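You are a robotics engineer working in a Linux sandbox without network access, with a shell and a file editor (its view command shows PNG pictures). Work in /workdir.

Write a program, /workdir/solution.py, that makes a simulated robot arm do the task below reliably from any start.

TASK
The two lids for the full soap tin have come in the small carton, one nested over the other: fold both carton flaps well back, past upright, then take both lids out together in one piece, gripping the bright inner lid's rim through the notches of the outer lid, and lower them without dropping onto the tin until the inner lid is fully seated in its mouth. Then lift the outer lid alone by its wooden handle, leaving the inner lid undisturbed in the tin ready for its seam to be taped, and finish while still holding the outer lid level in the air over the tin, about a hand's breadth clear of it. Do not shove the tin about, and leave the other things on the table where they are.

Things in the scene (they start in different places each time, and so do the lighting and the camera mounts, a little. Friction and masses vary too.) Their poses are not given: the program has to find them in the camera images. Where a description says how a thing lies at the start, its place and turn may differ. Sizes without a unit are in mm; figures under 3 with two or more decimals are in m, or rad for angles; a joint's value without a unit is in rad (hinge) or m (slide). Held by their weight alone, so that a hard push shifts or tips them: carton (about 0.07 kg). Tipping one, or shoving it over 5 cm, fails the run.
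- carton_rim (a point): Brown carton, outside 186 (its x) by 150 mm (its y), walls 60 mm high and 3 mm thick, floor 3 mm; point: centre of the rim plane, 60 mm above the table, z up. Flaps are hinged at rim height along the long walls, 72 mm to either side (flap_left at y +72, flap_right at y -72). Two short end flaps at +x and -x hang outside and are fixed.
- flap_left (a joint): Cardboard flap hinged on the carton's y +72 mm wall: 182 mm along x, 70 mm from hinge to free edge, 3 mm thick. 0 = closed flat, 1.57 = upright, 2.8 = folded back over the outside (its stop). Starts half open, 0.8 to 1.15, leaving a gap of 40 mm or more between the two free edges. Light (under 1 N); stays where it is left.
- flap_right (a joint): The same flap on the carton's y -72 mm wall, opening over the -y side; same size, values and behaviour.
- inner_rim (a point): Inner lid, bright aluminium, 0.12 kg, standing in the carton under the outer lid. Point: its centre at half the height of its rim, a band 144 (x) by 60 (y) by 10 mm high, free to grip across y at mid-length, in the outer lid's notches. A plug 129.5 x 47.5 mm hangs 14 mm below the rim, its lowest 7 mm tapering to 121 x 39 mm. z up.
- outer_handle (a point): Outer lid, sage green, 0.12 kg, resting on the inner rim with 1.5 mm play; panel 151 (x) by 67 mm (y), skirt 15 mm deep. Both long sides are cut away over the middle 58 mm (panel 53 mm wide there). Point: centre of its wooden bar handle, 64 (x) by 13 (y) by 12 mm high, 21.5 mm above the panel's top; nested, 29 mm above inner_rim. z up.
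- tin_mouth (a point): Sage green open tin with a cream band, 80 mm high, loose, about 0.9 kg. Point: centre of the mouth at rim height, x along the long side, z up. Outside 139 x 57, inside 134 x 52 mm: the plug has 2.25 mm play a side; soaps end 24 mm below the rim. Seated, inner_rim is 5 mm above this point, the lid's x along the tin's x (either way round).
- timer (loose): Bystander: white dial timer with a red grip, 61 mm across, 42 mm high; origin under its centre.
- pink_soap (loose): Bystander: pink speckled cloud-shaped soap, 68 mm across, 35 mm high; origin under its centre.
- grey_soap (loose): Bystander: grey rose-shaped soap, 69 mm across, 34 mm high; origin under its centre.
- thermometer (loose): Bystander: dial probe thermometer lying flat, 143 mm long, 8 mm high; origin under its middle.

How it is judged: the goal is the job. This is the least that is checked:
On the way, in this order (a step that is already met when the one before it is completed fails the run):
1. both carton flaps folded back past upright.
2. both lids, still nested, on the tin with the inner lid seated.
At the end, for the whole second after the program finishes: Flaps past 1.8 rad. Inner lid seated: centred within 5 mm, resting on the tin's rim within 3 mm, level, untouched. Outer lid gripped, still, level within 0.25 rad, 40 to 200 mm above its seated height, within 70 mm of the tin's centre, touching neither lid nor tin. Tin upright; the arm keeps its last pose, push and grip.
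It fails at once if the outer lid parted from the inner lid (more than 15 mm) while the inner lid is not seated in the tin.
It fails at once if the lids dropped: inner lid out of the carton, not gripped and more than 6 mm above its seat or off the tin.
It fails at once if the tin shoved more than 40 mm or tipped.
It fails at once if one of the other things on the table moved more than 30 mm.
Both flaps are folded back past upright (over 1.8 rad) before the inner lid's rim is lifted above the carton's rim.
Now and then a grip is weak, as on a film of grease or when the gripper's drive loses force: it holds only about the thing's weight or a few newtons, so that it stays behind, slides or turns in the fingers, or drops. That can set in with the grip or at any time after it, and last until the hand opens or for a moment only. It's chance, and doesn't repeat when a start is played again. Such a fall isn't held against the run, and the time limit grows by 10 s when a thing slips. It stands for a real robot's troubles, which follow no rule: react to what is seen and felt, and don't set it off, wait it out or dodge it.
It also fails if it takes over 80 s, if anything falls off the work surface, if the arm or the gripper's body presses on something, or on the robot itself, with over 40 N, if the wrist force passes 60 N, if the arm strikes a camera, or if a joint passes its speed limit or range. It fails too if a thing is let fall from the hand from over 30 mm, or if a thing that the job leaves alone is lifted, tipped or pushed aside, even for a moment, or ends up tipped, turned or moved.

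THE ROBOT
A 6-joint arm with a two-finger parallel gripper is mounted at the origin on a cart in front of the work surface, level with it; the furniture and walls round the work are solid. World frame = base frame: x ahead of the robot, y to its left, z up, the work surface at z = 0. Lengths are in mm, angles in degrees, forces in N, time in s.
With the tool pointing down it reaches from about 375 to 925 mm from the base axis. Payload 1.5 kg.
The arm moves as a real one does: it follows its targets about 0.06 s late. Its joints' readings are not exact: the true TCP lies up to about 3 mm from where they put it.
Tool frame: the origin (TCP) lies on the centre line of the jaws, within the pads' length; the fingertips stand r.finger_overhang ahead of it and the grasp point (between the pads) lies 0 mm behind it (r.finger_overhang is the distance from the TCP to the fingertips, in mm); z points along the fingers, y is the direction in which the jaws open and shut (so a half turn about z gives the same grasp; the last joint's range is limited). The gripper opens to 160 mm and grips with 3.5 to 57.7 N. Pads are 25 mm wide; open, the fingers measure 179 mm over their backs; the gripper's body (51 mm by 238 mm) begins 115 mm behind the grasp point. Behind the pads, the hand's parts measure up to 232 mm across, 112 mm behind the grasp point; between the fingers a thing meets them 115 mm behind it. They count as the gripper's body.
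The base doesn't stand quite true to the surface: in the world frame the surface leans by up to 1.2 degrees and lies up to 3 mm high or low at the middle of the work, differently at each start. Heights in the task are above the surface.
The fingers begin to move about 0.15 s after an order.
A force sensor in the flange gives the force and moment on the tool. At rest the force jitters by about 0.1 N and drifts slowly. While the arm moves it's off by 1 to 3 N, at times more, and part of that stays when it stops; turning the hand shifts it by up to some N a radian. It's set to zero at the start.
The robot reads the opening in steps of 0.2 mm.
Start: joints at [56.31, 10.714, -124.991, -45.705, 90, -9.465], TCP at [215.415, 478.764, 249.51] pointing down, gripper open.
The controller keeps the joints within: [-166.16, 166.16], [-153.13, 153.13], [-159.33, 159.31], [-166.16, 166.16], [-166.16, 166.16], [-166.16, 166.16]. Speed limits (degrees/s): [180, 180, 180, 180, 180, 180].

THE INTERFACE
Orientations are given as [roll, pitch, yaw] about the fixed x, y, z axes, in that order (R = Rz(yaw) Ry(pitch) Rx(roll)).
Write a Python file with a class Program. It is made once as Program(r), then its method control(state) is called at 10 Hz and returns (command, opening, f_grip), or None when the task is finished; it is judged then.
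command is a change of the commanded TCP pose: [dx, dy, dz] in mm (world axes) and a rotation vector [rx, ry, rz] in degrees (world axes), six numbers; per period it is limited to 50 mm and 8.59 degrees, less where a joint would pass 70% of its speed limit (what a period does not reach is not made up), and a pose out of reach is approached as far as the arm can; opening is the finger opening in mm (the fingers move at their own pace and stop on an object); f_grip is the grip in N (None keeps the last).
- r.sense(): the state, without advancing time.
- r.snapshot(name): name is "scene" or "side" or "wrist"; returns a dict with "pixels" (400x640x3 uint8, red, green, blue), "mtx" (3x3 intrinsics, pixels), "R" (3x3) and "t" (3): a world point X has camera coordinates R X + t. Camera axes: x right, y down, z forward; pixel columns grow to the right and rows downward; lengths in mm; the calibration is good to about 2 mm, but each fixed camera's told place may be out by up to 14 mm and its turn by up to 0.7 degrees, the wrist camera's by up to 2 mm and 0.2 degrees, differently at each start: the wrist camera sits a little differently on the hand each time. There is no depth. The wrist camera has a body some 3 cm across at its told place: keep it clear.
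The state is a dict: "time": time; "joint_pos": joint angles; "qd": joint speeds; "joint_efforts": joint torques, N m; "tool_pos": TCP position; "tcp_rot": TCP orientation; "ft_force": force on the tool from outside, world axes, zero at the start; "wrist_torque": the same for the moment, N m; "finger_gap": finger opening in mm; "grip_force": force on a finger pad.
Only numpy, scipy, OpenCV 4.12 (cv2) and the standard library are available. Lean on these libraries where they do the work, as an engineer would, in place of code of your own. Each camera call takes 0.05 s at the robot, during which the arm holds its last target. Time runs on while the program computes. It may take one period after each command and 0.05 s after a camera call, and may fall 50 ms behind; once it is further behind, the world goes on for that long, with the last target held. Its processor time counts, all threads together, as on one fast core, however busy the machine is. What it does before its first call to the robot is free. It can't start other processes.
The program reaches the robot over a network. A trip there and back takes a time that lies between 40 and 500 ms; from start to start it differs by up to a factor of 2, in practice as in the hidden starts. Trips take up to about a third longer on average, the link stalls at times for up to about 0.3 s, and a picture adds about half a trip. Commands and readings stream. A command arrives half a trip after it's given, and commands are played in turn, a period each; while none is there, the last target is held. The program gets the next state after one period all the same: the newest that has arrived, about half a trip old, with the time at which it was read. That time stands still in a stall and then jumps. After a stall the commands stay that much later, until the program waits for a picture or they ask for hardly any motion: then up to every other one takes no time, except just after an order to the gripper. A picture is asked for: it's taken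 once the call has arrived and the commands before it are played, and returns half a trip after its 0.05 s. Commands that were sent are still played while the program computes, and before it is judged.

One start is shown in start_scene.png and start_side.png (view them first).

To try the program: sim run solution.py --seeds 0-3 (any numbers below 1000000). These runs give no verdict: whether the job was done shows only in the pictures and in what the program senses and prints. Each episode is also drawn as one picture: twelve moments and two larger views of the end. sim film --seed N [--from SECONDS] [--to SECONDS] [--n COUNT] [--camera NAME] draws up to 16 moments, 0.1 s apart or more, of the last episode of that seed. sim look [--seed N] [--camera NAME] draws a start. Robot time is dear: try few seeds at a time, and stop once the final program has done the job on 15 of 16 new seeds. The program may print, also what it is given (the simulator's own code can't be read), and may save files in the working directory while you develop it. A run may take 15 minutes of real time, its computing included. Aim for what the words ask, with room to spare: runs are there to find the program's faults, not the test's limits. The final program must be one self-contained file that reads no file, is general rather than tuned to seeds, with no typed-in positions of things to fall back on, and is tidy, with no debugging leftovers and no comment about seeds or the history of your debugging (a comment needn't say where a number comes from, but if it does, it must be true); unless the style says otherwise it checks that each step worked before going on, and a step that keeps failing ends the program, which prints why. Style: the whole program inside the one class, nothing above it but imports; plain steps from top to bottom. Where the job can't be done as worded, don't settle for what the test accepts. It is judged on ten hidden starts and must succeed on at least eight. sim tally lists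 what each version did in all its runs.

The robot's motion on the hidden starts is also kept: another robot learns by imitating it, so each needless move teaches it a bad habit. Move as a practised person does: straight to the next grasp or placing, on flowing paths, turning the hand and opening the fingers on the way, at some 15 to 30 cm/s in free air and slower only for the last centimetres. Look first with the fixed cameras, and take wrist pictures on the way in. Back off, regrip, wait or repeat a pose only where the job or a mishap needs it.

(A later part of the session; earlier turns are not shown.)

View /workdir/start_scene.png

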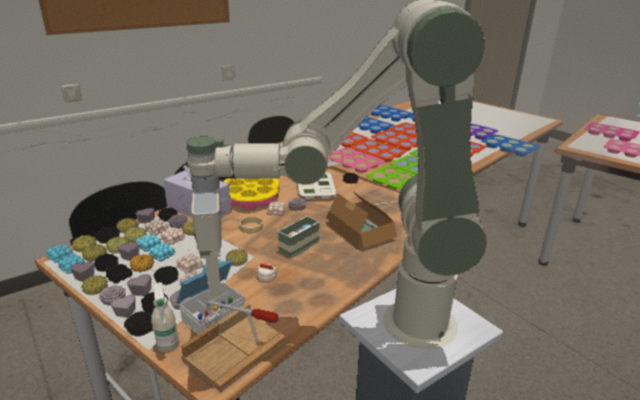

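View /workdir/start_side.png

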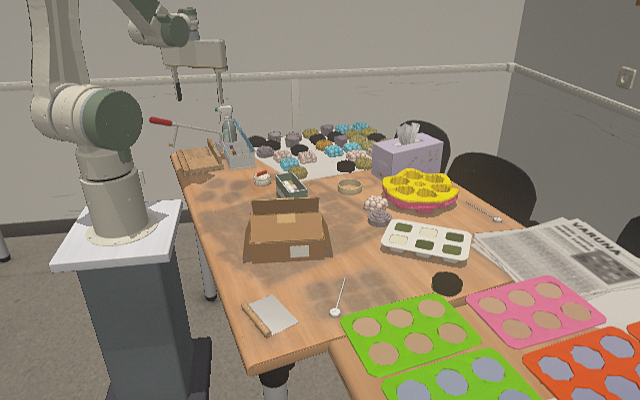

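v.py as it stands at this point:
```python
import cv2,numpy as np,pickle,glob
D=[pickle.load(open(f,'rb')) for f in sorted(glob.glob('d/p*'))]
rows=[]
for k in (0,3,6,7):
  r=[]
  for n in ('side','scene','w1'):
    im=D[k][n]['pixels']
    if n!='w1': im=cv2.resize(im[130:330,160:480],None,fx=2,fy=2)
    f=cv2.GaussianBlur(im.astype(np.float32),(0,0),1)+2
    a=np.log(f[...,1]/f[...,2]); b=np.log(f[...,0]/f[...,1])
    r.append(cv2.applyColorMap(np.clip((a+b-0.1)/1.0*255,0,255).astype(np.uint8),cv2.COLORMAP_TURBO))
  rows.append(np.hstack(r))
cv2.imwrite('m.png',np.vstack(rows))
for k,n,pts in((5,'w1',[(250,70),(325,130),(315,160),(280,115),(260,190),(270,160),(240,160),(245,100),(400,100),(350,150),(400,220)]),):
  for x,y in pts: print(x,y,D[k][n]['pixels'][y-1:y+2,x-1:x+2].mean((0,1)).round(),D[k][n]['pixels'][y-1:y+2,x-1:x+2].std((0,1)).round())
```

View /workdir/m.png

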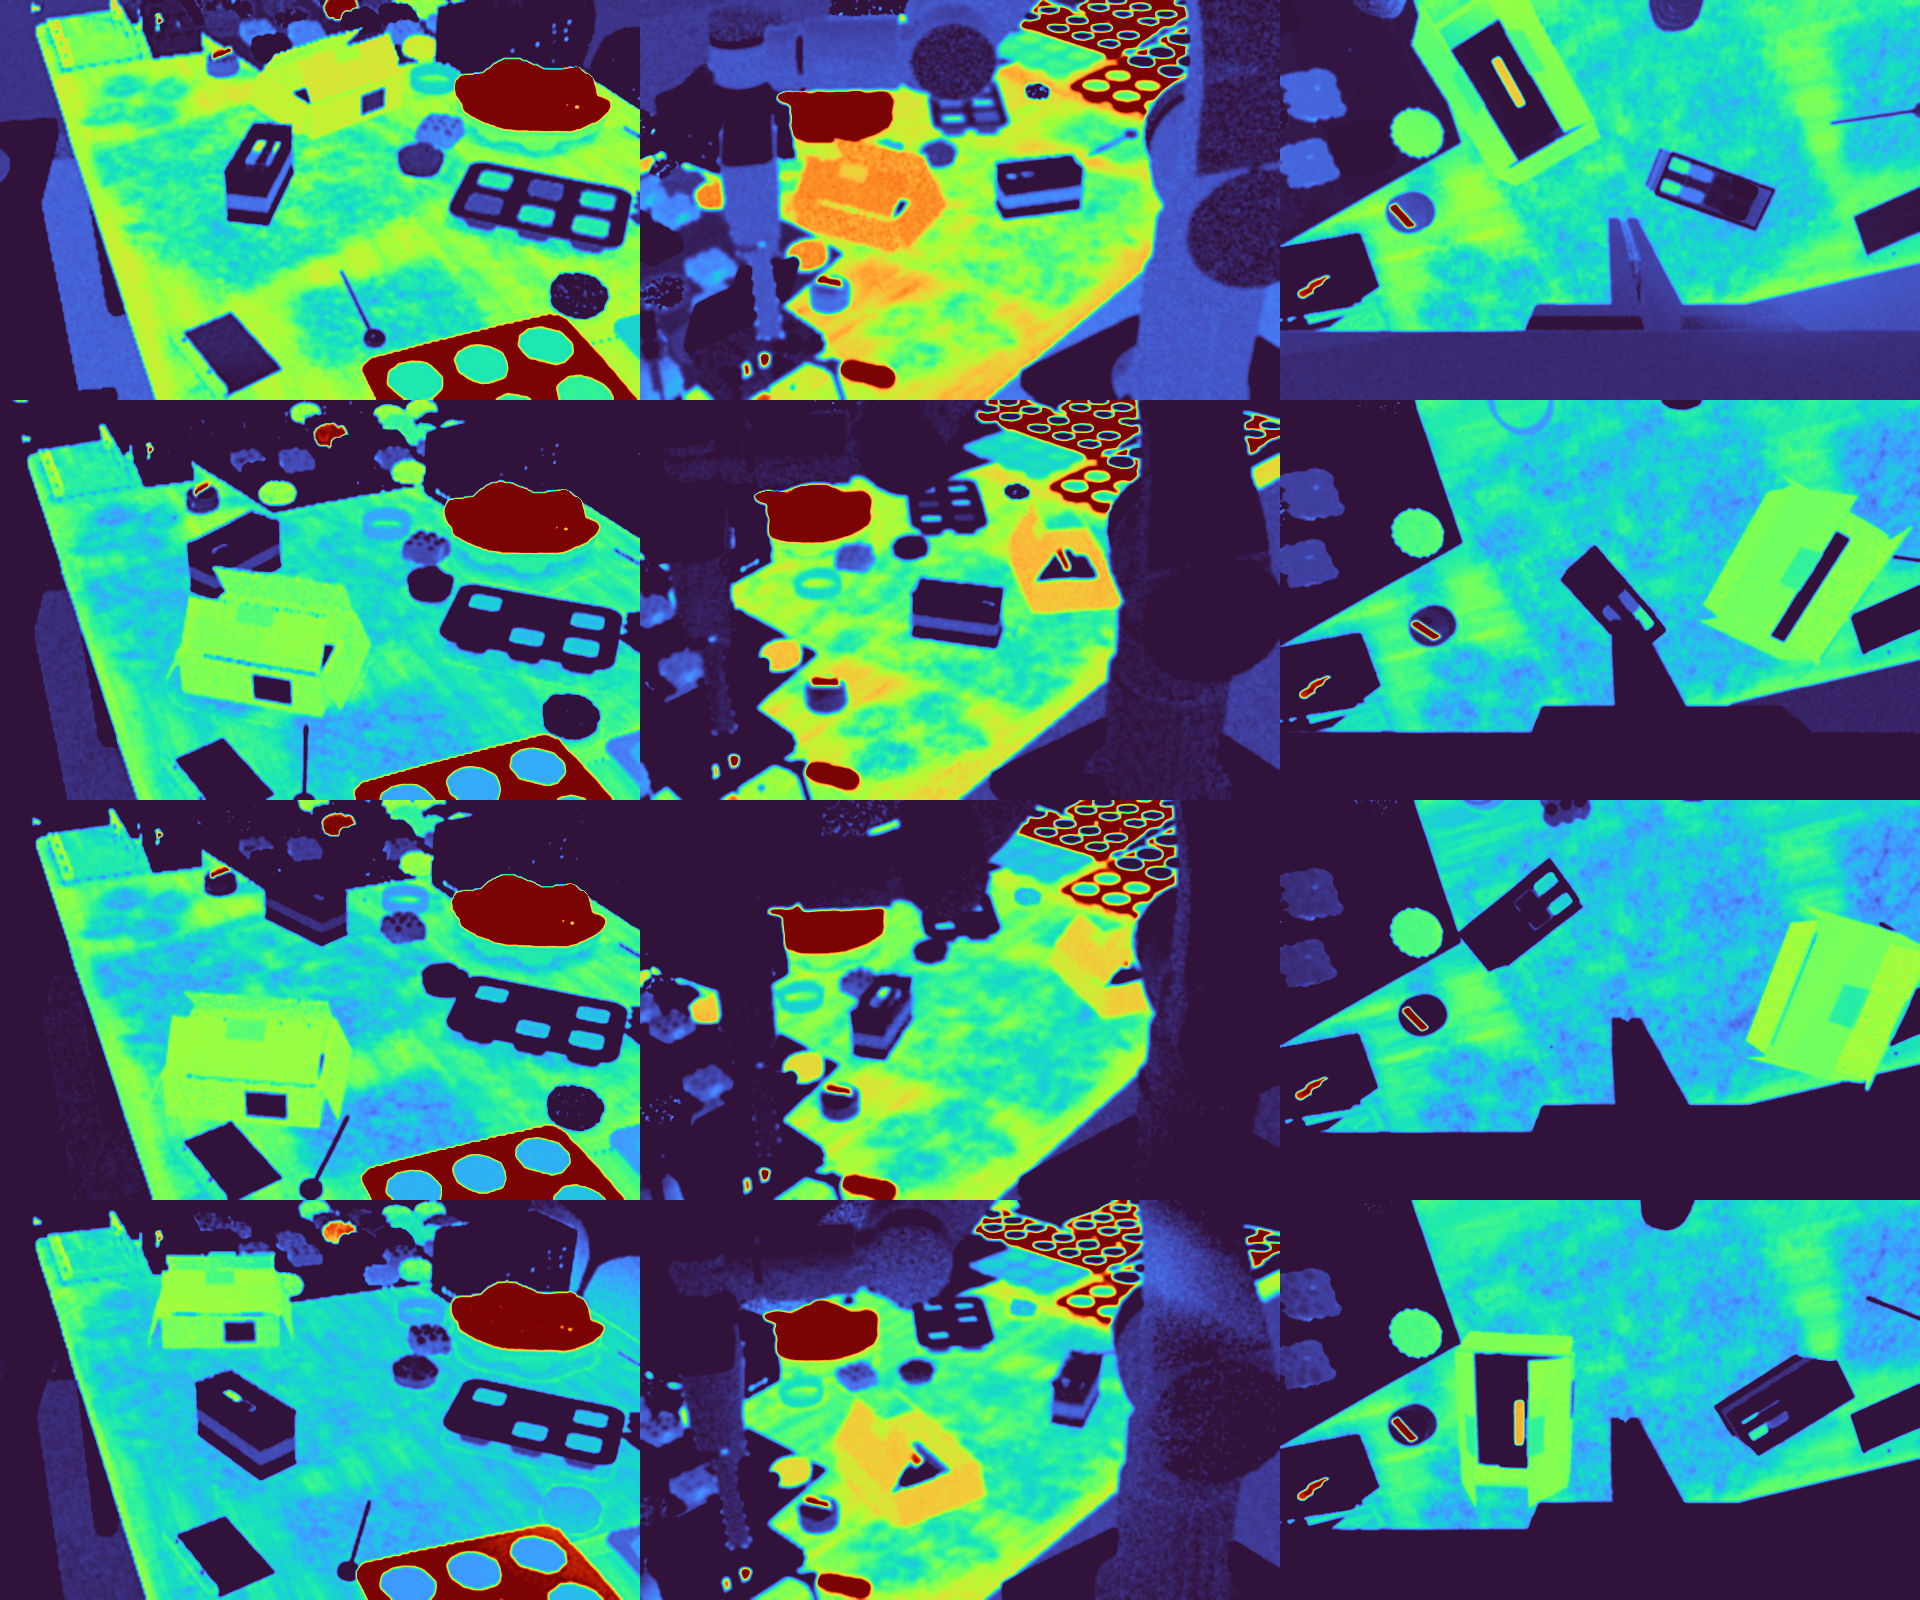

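```bash
cd /workdir; cat > v.py <<'E'
import cv2,numpy as np,pickle,glob
from scipy.spatial.transform import Rotation as Ro
D=[pickle.load(open(f,'rb')) for f in sorted(glob.glob('d/p*'))]
Rm=Ro.from_euler('xyz',[-12.664,-0.064,90.07],degrees=True).as_matrix();pm=np.array([68.7,-18.47,-188.18]);K=np.array(D[0]['wrist']['mtx'])
def pr(P): q=(np.array(P,float)-pm)@Rm@K.T; return q[:,:2]/q[:,2:]
rows=[]
for k in (0,3,5,6):
  r=[]
  for n,x0,g,ss in (('wrist',120,80,[-1]),('wrist',440,80,[1]),('w1',290,.2,[-1,1])):
    im=D[k][n]['pixels'][205:315,x0:x0+125,::-1]
    im=np.clip(cv2.resize(im,None,fx=5,fy=5,interpolation=cv2.INTER_CUBIC)*1.8,0,255).astype(np.uint8)
    for s in ss:
      for u in pr([[12.5,s*g,11],[-12.5,s*g,11],[12.5,s*(g+9.5),11],[12.5,s*(g+9.5),-40],[12.5,s*(g+9.5),-80],[12.5,s*g,-30]]):
        cv2.circle(im,tuple(((u-[x0,205]+.5)*5).astype(int)),2,(0,0,255),-1)
    r.append(im)
  rows.append(np.hstack(r))
cv2.imwrite('m.png',np.vstack(rows))
E
python3 v.py
```

View /workdir/m.png

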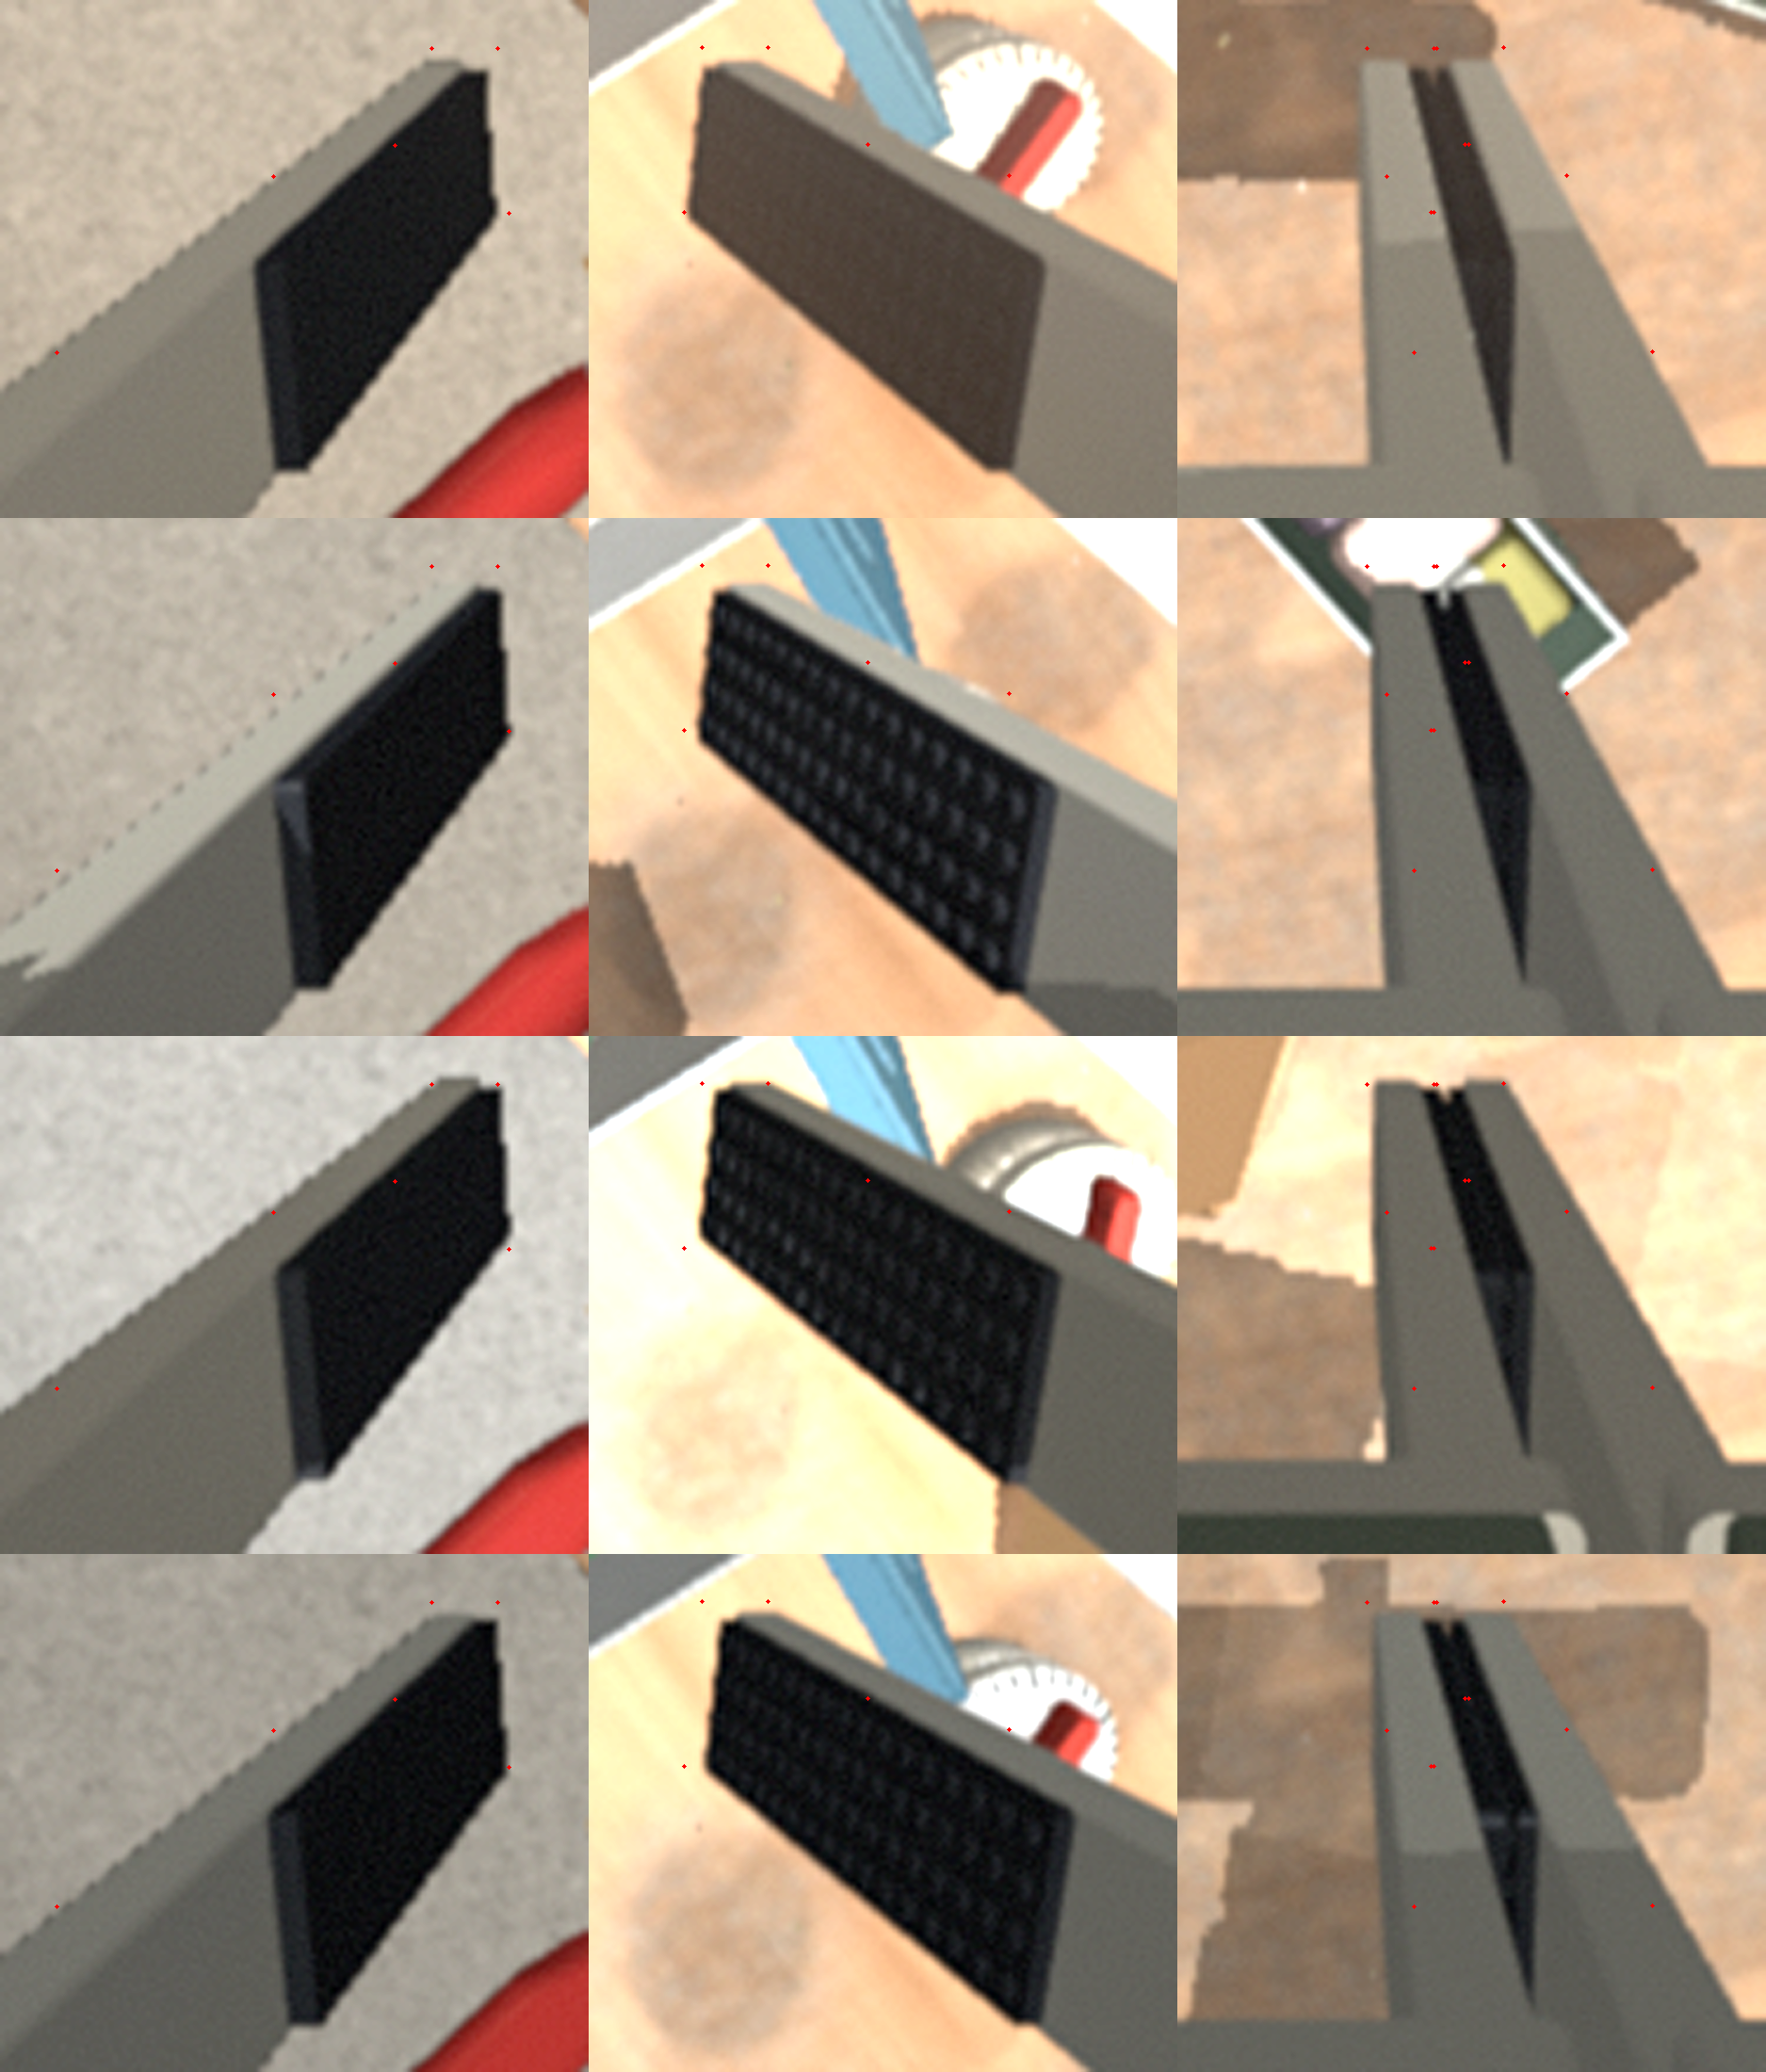

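```bash
cd /workdir; cat > vis.py <<'E'
import cv2
import numpy as np
from scipy import ndimage, optimize
from scipy.spatial.transform import Rotation


class Program:
    TIN_RIM = [(68.25, 27.25), (-68.25, 27.25), (-68.25, -27.25), (68.25, -27.25)]
    PANEL = [(75.5, 33.5), (29, 33.5), (29, 26.5), (-29, 26.5), (-29, 33.5), (-75.5, 33.5),
             (-75.5, -33.5), (-29, -33.5), (-29, -26.5), (29, -26.5), (29, -33.5), (75.5, -33.5)]
    END=(17,37)

    @staticmethod
    def turn(pose):
        return Rotation.from_euler("xyz", pose[3:6], degrees=True).as_matrix()

    def place(self, pose, points):
        return np.asarray(points, float) @ self.turn(pose).T + pose[:3]

    @staticmethod
    def project(shot, points):
        q = (points @ shot["R"].T + shot["t"]) @ shot["mtx"].T
        return q[..., :2] / q[..., 2:]

    @staticmethod
    def colours(shot):
        red, green, blue = cv2.split(np.log(cv2.GaussianBlur(shot["pixels"].astype(np.float32), (0, 0), 0.8) + 2))
        return red - blue, green - (red + blue) / 2, green

    @staticmethod
    def top_view(shot, image, corner, z, step, size):
        plane = np.array([[step, 0, corner[0]], [0, step, corner[1]], [0, 0, z], [0, 0, 1]])
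        homography = shot["mtx"] @ np.column_stack([shot["R"], shot["t"]]) @ plane
        return cv2.warpPerspective(image.astype(np.float32), homography, size, flags=cv2.INTER_LINEAR | cv2.WARP_INVERSE_MAP)

    def carton_faces(self, p):
        x, y, yaw, left, right = p
        faces = []
        for s, angle in ((1, left), (-1, right)):
            edge, top = s * (72 - 70 * np.cos(angle)), 61 + 70 * np.sin(angle)
            o,d=self.END
            faces += [[(91, s * 72, 61), (-91, s * 72, 61), (-91, edge, top), (91, edge, top)],
                      [(93, s * 75, 0), (-93, s * 75, 0), (-93, s * 75, 60), (93, s * 75, 60)],
                      [(s * 92, 75, 0), (s * 92, -75, 0), (s * 92, -75, 60), (s * 92, 75, 60)],
                      [(s * 93, 72, 60), (s * 93, -72, 60), (s * (93+o), -72, 60-d), (s * (93+o), 72, 60-d)]]
        c, s = np.cos(np.radians(yaw)), np.sin(np.radians(yaw))
        return np.array(faces) @ np.array([[c, s, 0], [-s, c, 0], [0, 0, 1]]) + (x, y, 0)

    def overlap(self, shot, evidence, faces):
        quads = self.project(shot, faces)
        lo = np.clip(quads.min((0, 1)), 0, (638, 398)).astype(int)
        hi = np.clip(quads.max((0, 1)) + 2, lo+1, (640, 400)).astype(int)
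        mask = np.zeros((hi[1] - lo[1], hi[0] - lo[0]), np.uint8)
        for quad in np.round((quads - lo) * 16).astype(np.int32):
            cv2.fillConvexPoly(mask, quad, 1, cv2.LINE_8, 4)
        return float((evidence[lo[1]:hi[1], lo[0]:hi[0]] * mask).sum()), max(int(mask.sum()), 1)

    def survey(self, shots):
        step, corner, size = 8, (300, -500), (70, 125)
        gx, gy = np.meshgrid(corner[0] + step * np.arange(size[0]), corner[1] + step * np.arange(size[1]))
        reach = (np.hypot(gx, gy) > 375) & (np.hypot(gx, gy) < 925)
        browns, greens = [], []
        for shot in shots:
            warm, green, light = self.colours(shot)
            w, g, l = (self.top_view(shot, c, corner, 0, step, size)[reach] for c in (warm, green, light))
            wood = (w > 0.3) & (w < 0.9) & (abs(g) < 0.1)
            w, g, l = (np.median(c[wood]) for c in (w, g, l))
            browns.append(np.clip(np.minimum((warm - w) / 0.06, (l - light) / 0.15) - 1, -1, 1) )
            browns[-1][(warm > w + 0.4) | (abs(green - g) > 0.12)] = -1
            greens.append((green - g > 0.07) & (warm < w - 0.3) & (warm > w - 0.85) & (light < l - 0.25) & (light > l-1.6))

        def densest(masks, heights, width):
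            total = 0
            for z in heights:
                a, b = (self.top_view(s, m, corner, z, step, size) for s, m in zip(shots, masks))
                total = total + a * b + 0.1 * (a + b)
            total = ndimage.gaussian_filter(total / len(heights), width / step) * reach
            k = total.argmax()
            return np.array([gx.flat[k], gy.flat[k]], float), total.flat[k]
        carton, cs = densest([b > 0 for b in browns], (10, 30, 50, 70, 90), 45)
        tin, ts = densest([cv2.morphologyEx(g.astype(np.uint8),cv2.MORPH_CLOSE,np.ones((11,1))) for g in greens], (10, 30, 50, 70), 25)
        self.dbg=browns,greens,cs,ts
        def cost(q):
            return -sum(self.overlap(s, b, self.carton_faces([*q, 1, 1]))[0] for s, b in zip(shots, browns))
        best = min((self.climb(cost, [*carton, yaw], [20, 20, 15], 60) for yaw in (-60, 0, 60)), key=cost)
        return np.array([*best[:2], (best[2] + 90) % 180 - 90, 1, 1]), tin

    @staticmethod
    def climb(cost, start, steps, budget):
        simplex = np.vstack([start, start + np.diag(steps)])
        return optimize.minimize(cost, start, method="Nelder-Mead", options={"initial_simplex": simplex, "maxfev": budget}).x

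    def cardboard(self, shot, carton):
        warm, green, light = self.colours(shot)
        inside = np.zeros(warm.shape, np.uint8)
        for quad in self.project(shot, self.carton_faces(carton)):
            cv2.fillConvexPoly(inside, quad.astype(np.int32), 1)
        inside = (inside > 0) & (warm > 0.3)
        w = np.percentile(warm[inside], 70)
        g = np.median(green[inside & (abs(warm - w) < 0.03)])
        return np.clip(2 - np.hypot((warm - w) / 0.05, np.minimum(green - g,0) / 0.015), -1, 1)

    def fit_carton(self, shot, carton):
        evidence = self.cardboard(shot, carton)
        for blur, steps in ((5, [15, 15, 10, 0.1, 0.1]), (1, [5, 5, 3, 0.1, 0.1]), (1, [-3, -3, -2, -0.05, -0.05])):
            soft = cv2.GaussianBlur(evidence, (0, 0), blur)
            carton = self.climb(lambda p: -self.overlap(shot, soft, self.carton_faces(p))[0], carton, steps, 110)
        total, area = self.overlap(shot, evidence, self.carton_faces(carton))
        self.dbg=evidence
        return carton, total / area

    @staticmethod
    def outline(corners, spacing=3.0):
        corners = np.array([(*c, 0)[:3] for c in corners], float)
        samples = []
        for a, b in zip(corners, np.roll(corners, -1, 0)):
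            length = np.linalg.norm(b - a)
            along = (b - a) / length
            samples += [(a + s * along, a + (s + 1) * along) for s in np.linspace(3, length - 3, int(length / spacing) - 1)] if length > 6 else []
        return np.array(samples)

    def fit_edges(self, views, samples, pose, slack, ridge=False, reaches=(6, 3, 2)):
        prior = pose = np.array(pose, float)
        for reach in reaches:
            offsets = np.arange(-reach - 3, reach + 3.01, 0.2)
            found = []
            for shot, image, contrast in views:
                ends = self.project(shot, self.place(pose, samples))
                along = ends[:, 1] - ends[:, 0]
                normal = along[:, ::-1] * (-1, 1) / np.linalg.norm(along, axis=1, keepdims=True)
                scan = ends[:, :1] + offsets[:, None] * normal[:, None]
                profile = ndimage.map_coordinates(image, [scan[..., 1], scan[..., 0]], order=1, cval=np.nan)
                order = 2 if ridge else 1
                response = np.nan_to_num(-ndimage.gaussian_filter1d(profile, 3.5, order=order)[:, 15:-15]) * 5 ** order
                peak = response.argmax(1)
                good = (response.max(1) > contrast) & (peak > 0) & (peak < response.shape[1] - 1)
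                found.append((shot, good, scan[np.arange(len(peak)), peak + 15][good], normal[good]))

            def misfit(p):
                points = self.place(p, samples[:, 0])
                return np.concatenate([((self.project(s, points[g]) - at) * n).sum(1) for s, g, at, n in found])
            pose = optimize.least_squares(lambda p: np.r_[misfit(p), self.soft((p - prior) / slack)], pose, loss="cauchy", f_scale=reach / 5, max_nfev=12).x
        self.res=misfit(pose)
        return pose, (abs(misfit(pose)) < 0.8).sum() / len(samples)

    def soft(self,v): return np.repeat(v/3,9)

    def match(self, shot, image, corners, filled, centre, z, radius):
        step, half = 2.5, 35
        n = int(radius / step) + half
        top = self.top_view(shot, image, np.array(centre[:2]) - n * step, z, step, (2 * n + 1, 2 * n + 1))
        best = (-np.inf, None)
        for yaw in range(0, 180, 4):
            shape = self.place([0, 0, 0, 0, 0, yaw], [(*c, 0) for c in corners])[:, :2]
            shape = np.round((shape / step + half) * 16).astype(np.int32)
            template = np.zeros((2 * half + 1, 2 * half + 1), np.uint8)
            if filled:
                cv2.fillPoly(template, [shape], 255, cv2.LINE_AA, 4)
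            else:
                cv2.polylines(template, [shape], True, 255, 1, cv2.LINE_AA, 4)
            template=template.astype(np.float32)
            _, score, _, at = cv2.minMaxLoc(cv2.matchTemplate(top, template-(template.mean() if filled else 0), cv2.TM_CCORR))
            if score > best[0]:
                best = (score, [*(centre[:2] + (np.array(at) + half - n) * step), z, 0, 0, yaw])
        return np.array(best[1])

    def rim_view(self, shot):
        return shot, shot["pixels"][..., 2].astype(np.float32), 8

    def find_tin(self, shot, near):
        blue = self.rim_view(shot)[1]
        ridges = cv2.GaussianBlur(np.clip(cv2.morphologyEx(blue, cv2.MORPH_TOPHAT, np.ones((5, 5))), 0, 60), (0, 0), 1.2)
        tin = self.match(shot, ridges, self.TIN_RIM, False, near, 80, 60)
        return self.fit_edges([self.rim_view(shot)], self.outline(self.TIN_RIM), tin, [20, 20, 5, 1, 1, 10], True,(4,2,2))
E
cat > t1.py <<'E'
import pickle,glob,time,cv2,numpy as np
from vis import Program
np.set_printoptions(precision=2,suppress=True)
P=Program();rows=[]
for f in sorted(glob.glob('d/p*')):
    d=pickle.load(open(f,'rb'))
    for n in('side','scene','wrist','w1'): d[n]={k:np.array(v) for k,v in d[n].items()}
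    S=[d['side'],d['scene']];t=time.process_time()
    c,tin=P.survey(S);t1=time.process_time();b,g,cs,ts=P.dbg
    c2,q=P.fit_carton(d['w1'],c);t2=time.process_time();ev=P.dbg
    T,tq=P.find_tin(d['w1'],tin);t3=time.process_time()
    print(c[:3],'%.2f'%cs,c2,'%.2f'%q,'|',tin,'%.2f'%ts,T,'%.2f %.2f'%(tq,P.res.std()),np.diff([t,t1,t2,t3]))
    r=[]
    for s,bb,gg in zip(S,b,g):
        im=s['pixels'][...,::-1].copy()//2; im[...,2]+=((bb>0)*120).astype(np.uint8); im[...,1]+=(gg*120).astype(np.uint8)
        cv2.polylines(im,P.project(s,P.carton_faces(c)).round().astype(np.int32),True,(255,255,255));r.append(im[100:,150:500])
    im=d['w1']['pixels'][...,::-1].copy()
    e=np.repeat(((ev+1)*127).astype(np.uint8)[...,None],3,2)
    cv2.polylines(e,P.project(d['w1'],P.carton_faces(c2)).round().astype(np.int32),True,(0,0,255))
    cv2.polylines(im,[P.project(d['w1'],P.place(T,[(*k,0) for k in P.TIN_RIM])).round().astype(np.int32)],True,(0,0,255))
    rows.append(np.hstack(r+[e[:300],im[:300]]))
cv2.imwrite('m.png',np.vstack(rows))
E
OMP_NUM_THREADS=1 python3 t1.py
```

View /workdir/m.png

```text
[587.2  138.01  69.95] 0.57 [601.4  124.    25.77   1.33   0.97] 0.82 | [ 460. -156.] 0.69 [ 467.99 -127.16   83.75    0.2    -0.1    70.09] 1.00 0.08 [0.07 0.07 0.06]
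[ 451.37 -142.87   40.8 ] 0.83 [ 461.97 -137.78   37.68    1.07    0.93] 0.92 | [596.  76.] 0.76 [592.36  96.33  86.41  -0.22   0.01  97.31] 1.00 0.08 [0.05 0.06 0.05]
[601.32  -3.4    5.44] 0.67 [596.31  -8.38   8.     0.87   0.95] 0.87 | [ 492. -268.] 1.07 [ 480.89 -262.15   76.45   -0.42   -1.1    35.82] 1.00 0.11 [0.06 0.07 0.07]
[ 492.67 -240.03  -27.76] 0.40 [ 480.35 -247.09  -25.69    1.07    1.01] 0.93 | [492.  44.] 0.12 [450.04  -2.43  80.48   0.27  -0.38  41.12] 0.81 0.20 [0.07 0.07 0.06]
[ 504.31 -128.17   12.3 ] 0.73 [ 510.19 -127.58   14.79    1.04    1.13] 0.82 | [476. 148.] 0.73 [519.52 139.31  81.97   0.94   0.19   6.95] 1.00 0.13 [0.06 0.06 0.06]
[505.08  98.3  -17.38] 0.64 [506.56  83.36 -18.02   1.12   1.09] 0.86 | [ 500. -148.] 1.07 [ 503.58 -156.18   78.12    0.02   -0.67   45.79] 1.00 0.12 [0.06 0.07 0.05]
[ 458.88 -292.17  -19.31] 0.35 [ 445.42 -310.05  -14.14    0.98    0.82] 0.90 | [556. 148.] 0.87 [558.32 111.99  85.72  -0.16  -0.02 126.5 ] 1.00 0.11 [0.06 0.06 0.06]
[405.1  137.65  -4.8 ] 0.76 [423.18 132.59  -3.05   0.96   1.  ] 0.85 | [ 404. -188.] 0.47 [ 444.23 -233.86   77.96   -0.1    -0.39  124.44] 1.00 0.10 [0.06 0.06 0.05]
```

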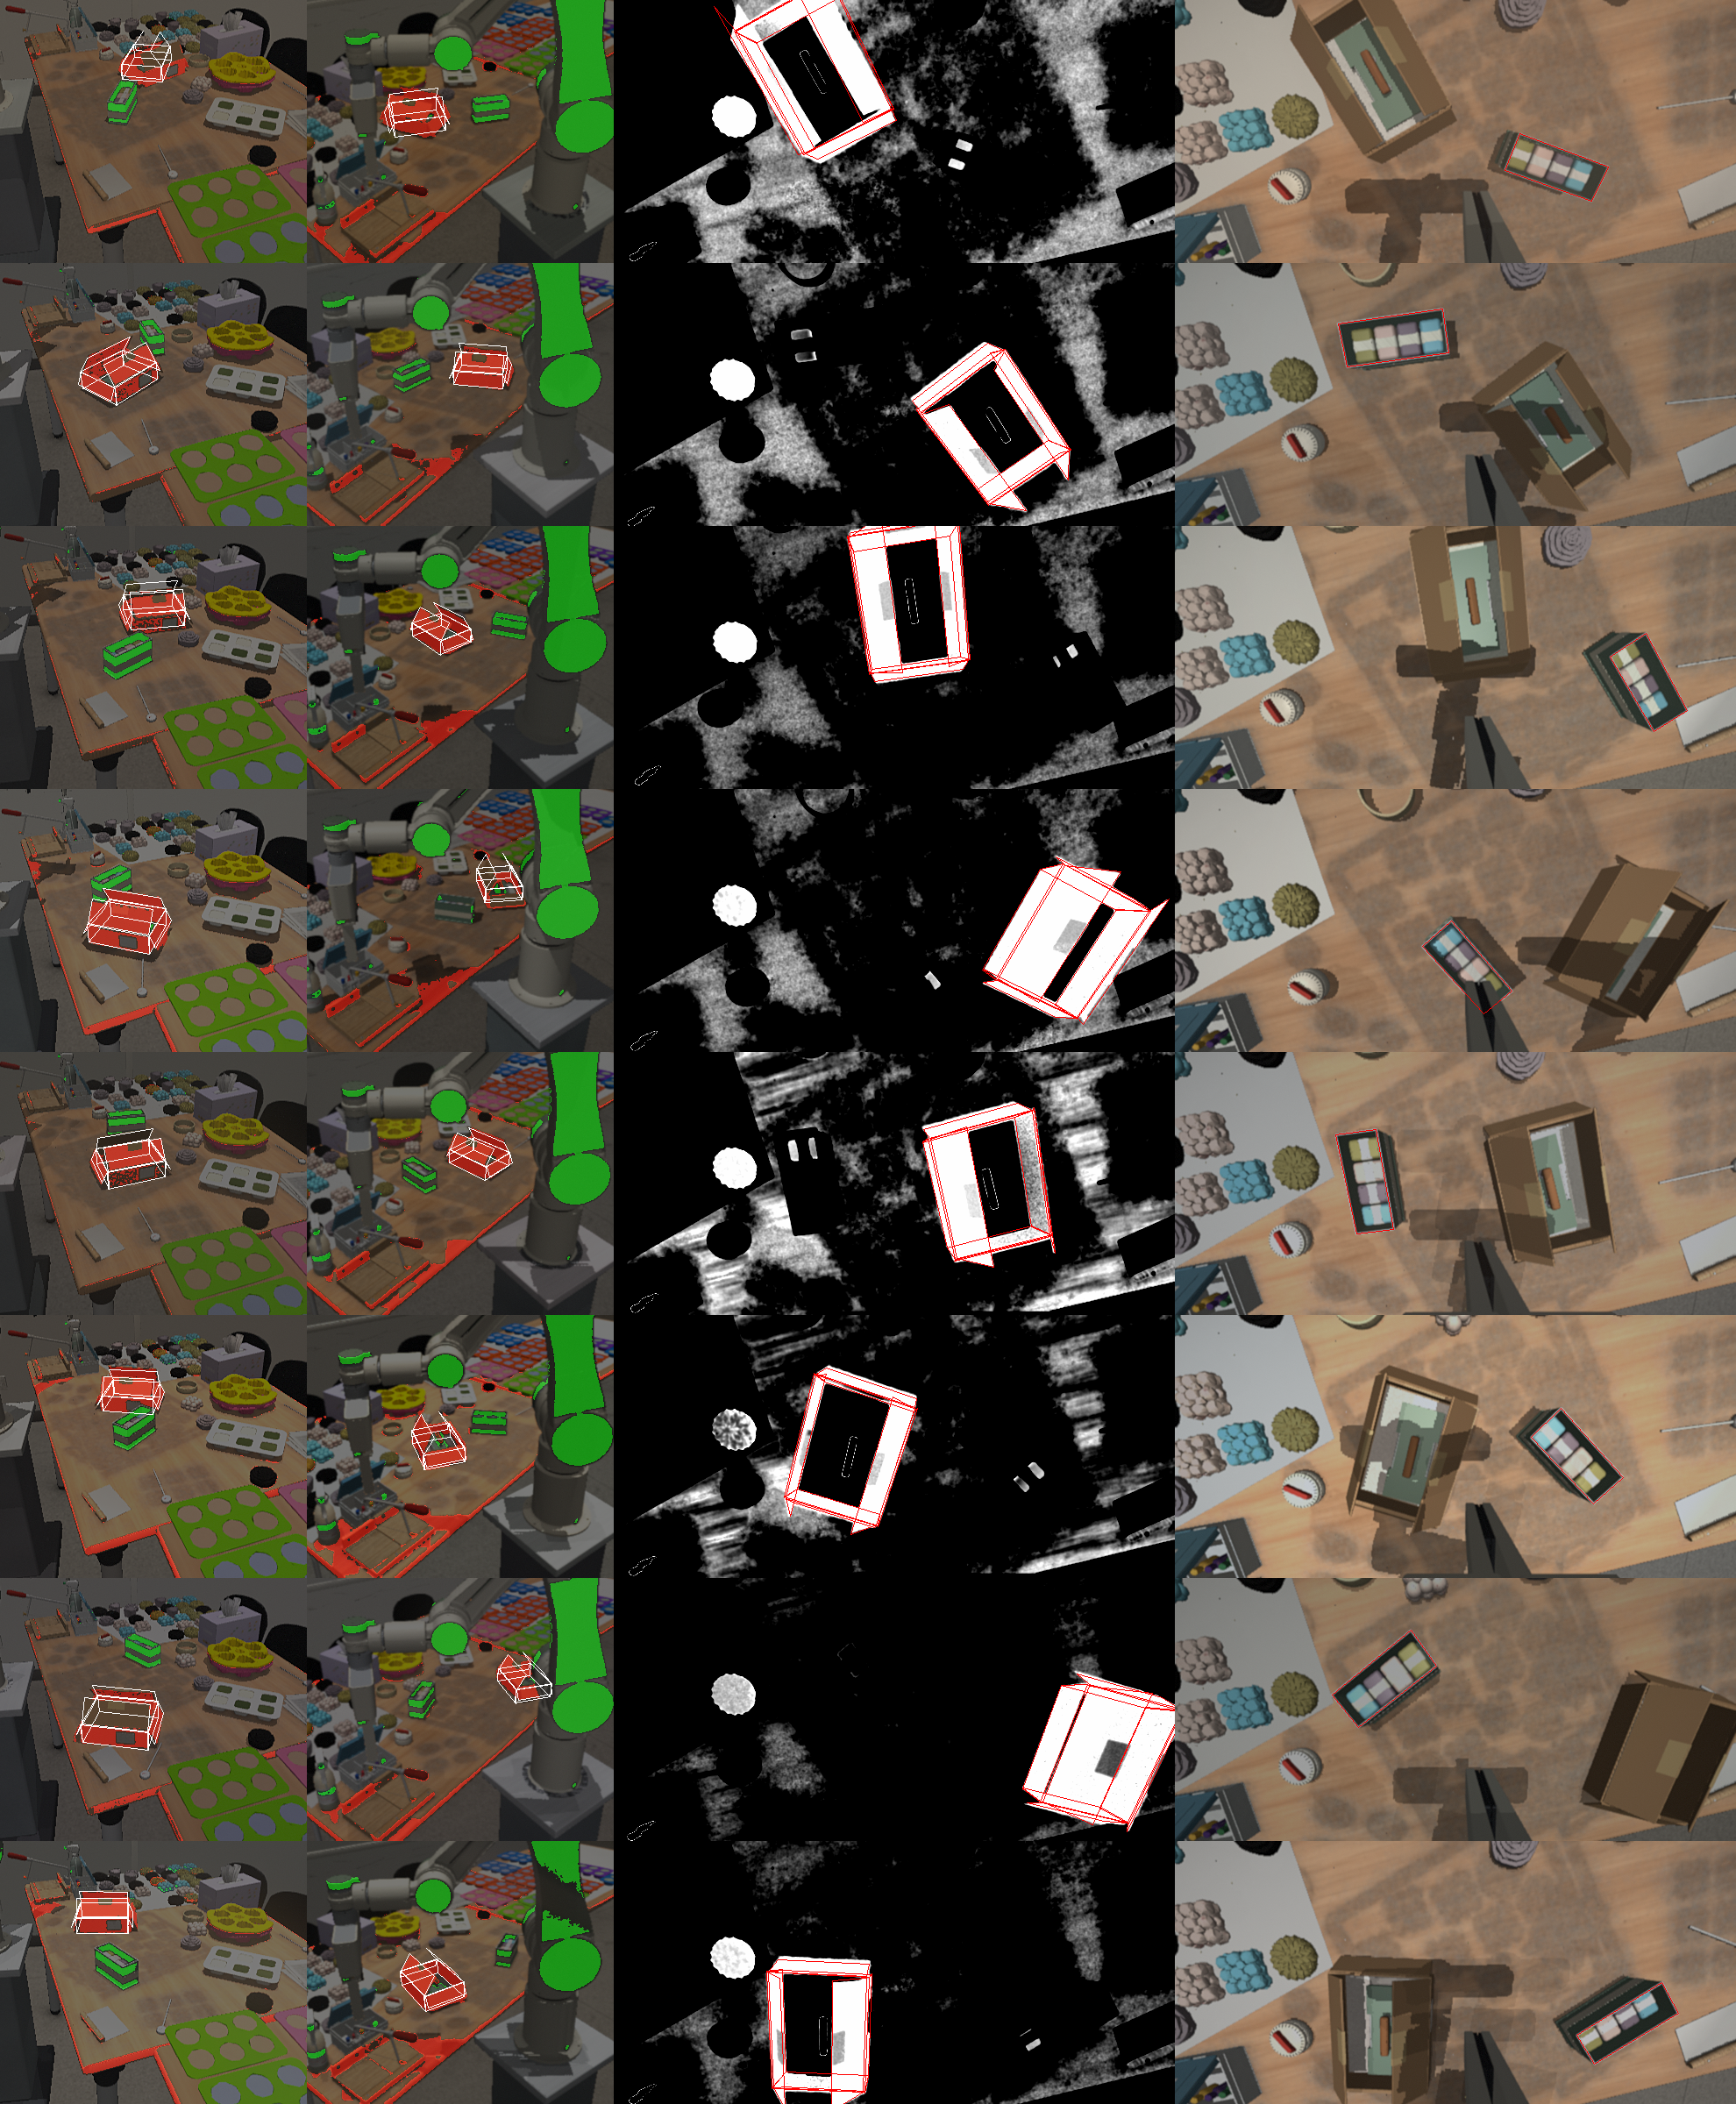

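```bash
cd /workdir; cat > t2.py <<'E'
import pickle,glob,time,cv2,numpy as np
from vis import *
np.set_printoptions(precision=2,suppress=True)
P=Program()
D=[]
for f in sorted(glob.glob('d/p*')):
    d=pickle.load(open(f,'rb'))
    for n in('side','scene','wrist','w1'): d[n]={k:np.array(v) for k,v in d[n].items()}
    D.append(d)
Rm=Rotation.from_euler('xyz',[-12.664,-0.064,90.07],degrees=True).as_matrix();pm=np.array([68.7,-18.47,-188.18])
def pads(w,z1,z0,th,g=80):
    a=[(w,g,z1),(w,g+th,z1),(w,g+th,z0),(-w,g+th,z0),(-w,g,z0),(-w,g,z1)]
    b=[(x,-y,z) for x,y,z in a][::-1]
    return np.vstack([P.outline(a[::-1],1.5),P.outline(b[::-1],1.5)])
def run(g,sl,pr=False):
    o=[];r=[]
    for d in D:
        s=dict(d['wrist'],R=Rm.T,t=-Rm.T@pm)
        p,q=P.fit_edges([(s,-s['pixels'].mean(2).astype(np.float32),3)],pads(*g),[0]*6,sl,False,(6,3,2))
        if pr: print(p,q,P.res.std())
        o.append(p);r.append(np.minimum(P.res**2,1).mean())
    return np.mean(o,0),np.mean(r)
sl=[2,2,2,.01,.01,.01]
g=np.array([11.5,10,-40,3])
run(g,sl,True)
def c(g):
    m,r=run(g,sl); return r+0.02*m[2]**2
g=P.climb(c,g,[.5,1,3,.5],120);print(g,run(g,sl,True));print(run(g,[2,2,2,.15,.15,.15],True))
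for e in [(12,37),(15,37),(17,37),(20,37),(17,30),(17,44),(20,44),(14,30)]:
    P.END=e;tot=0
    for d,c0 in zip([D[1],D[3],D[6],D[7],D[4]],[[461.97,-137.78,37.68,1.07,0.93],[480.35,-247.09,-25.69,1.07,1.01],[445.42,-310.05,-14.14,0.98,0.82],[423.18,132.59,-3.05,0.96,1.],[510.19,-127.58,14.79,1.04,1.13]]):
        cc,q=P.fit_carton(d['w1'],np.array(c0)); tot+=P.overlap(d['w1'],P.dbg,P.carton_faces(cc))[0]
    print(e,tot)
E
OMP_NUM_THREADS=1 python3 t2.py
```

```text
[-1.09 -1.11 -1.77 -0.   -0.    0.  ] 0.8315217391304348 0.2704595009227451
[-1.49  0.7  -2.07 -0.    0.    0.  ] 0.6739130434782609 0.44483312837377514
[-0.37  0.2  -2.59 -0.   -0.    0.  ] 0.6684782608695652 0.42605788478534745
[-1.33  0.56 -1.86 -0.   -0.    0.  ] 0.7065217391304348 0.5857221546903029
[ 0.2   0.33 -0.01 -0.    0.    0.  ] 0.7880434782608695 0.30934890615516863
[ 1.4   0.84 -1.3  -0.    0.    0.  ] 0.6847826086956522 0.5107678692824125
[-0.54  0.76 -3.37 -0.    0.    0.  ] 0.6739130434782609 0.5360504922669174
[-0.52 -0.21 -2.34 -0.   -0.    0.  ] 0.6684782608695652 0.46849109858554516
[-0.07 -1.05 -0.05  0.   -0.   -0.  ] 0.5056818181818182 0.2051736854309857
[-2.33  0.73 -0.35 -0.   -0.    0.  ] 0.5 0.710235860497671
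[ 0.82  0.36 -0.72  0.   -0.   -0.  ] 0.5056818181818182 0.20431235162162167
[-0.79  0.62  0.26 -0.   -0.    0.  ] 0.5454545454545454 0.7317346581224655
[ 1.22  0.43  1.82  0.   -0.   -0.  ] 0.5056818181818182 0.23351967138827925
[ 2.19  0.74  0.55 -0.    0.    0.  ] 0.5340909090909091 0.2850645160049361
[ 0.67  0.95 -1.31  0.   -0.   -0.  ] 0.5227272727272727 0.270095973562184
[ 0.71 -0.04 -0.47  0.    0.   -0.  ] 0.5056818181818182 0.19380824193935778
[ 12.02   8.22 -37.9    3.34] (array([ 0.3 ,  0.34, -0.03,  0.  , -0.  , -0.  ]), np.float64(0.09966397860770254))
[-0.08 -1.05 -0.06  0.01  0.   -0.01] 0.5056818181818182 0.20934666794531814
[-2.33  0.74 -0.32 -0.01 -0.    0.02] 0.5 0.6978159491198417
[ 0.83  0.35 -0.73  0.01 -0.   -0.  ] 0.5056818181818182 0.20844857360623095
[-2.52  0.62  0.33 -0.06  0.    0.31] 0.5454545454545454 0.595525313600096
[ 1.22  0.39  1.72  0.03  0.   -0.04] 0.5056818181818182 0.20258052090001405
[ 2.22  0.79  0.62 -0.03  0.    0.06] 0.5284090909090909 0.2656975562405022
[ 0.67  0.92 -1.36  0.01  0.01 -0.03] 0.5227272727272727 0.31058836552082203
[ 0.71 -0.07 -0.46  0.01  0.   -0.03] 0.5056818181818182 0.2631847062120071
(array([ 0.09,  0.34, -0.03, -0.  ,  0.  ,  0.03]), np.float64(0.09871575485024359))
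(12, 37) 65783.453125
(15, 37) 67050.498046875
(17, 37) 68160.6328125
(20, 37) 69112.6953125
(17, 30) 68420.5849609375
(17, 44) 67628.650390625
(20, 44) 69029.5458984375
(14, 30) 67145.16015625
```

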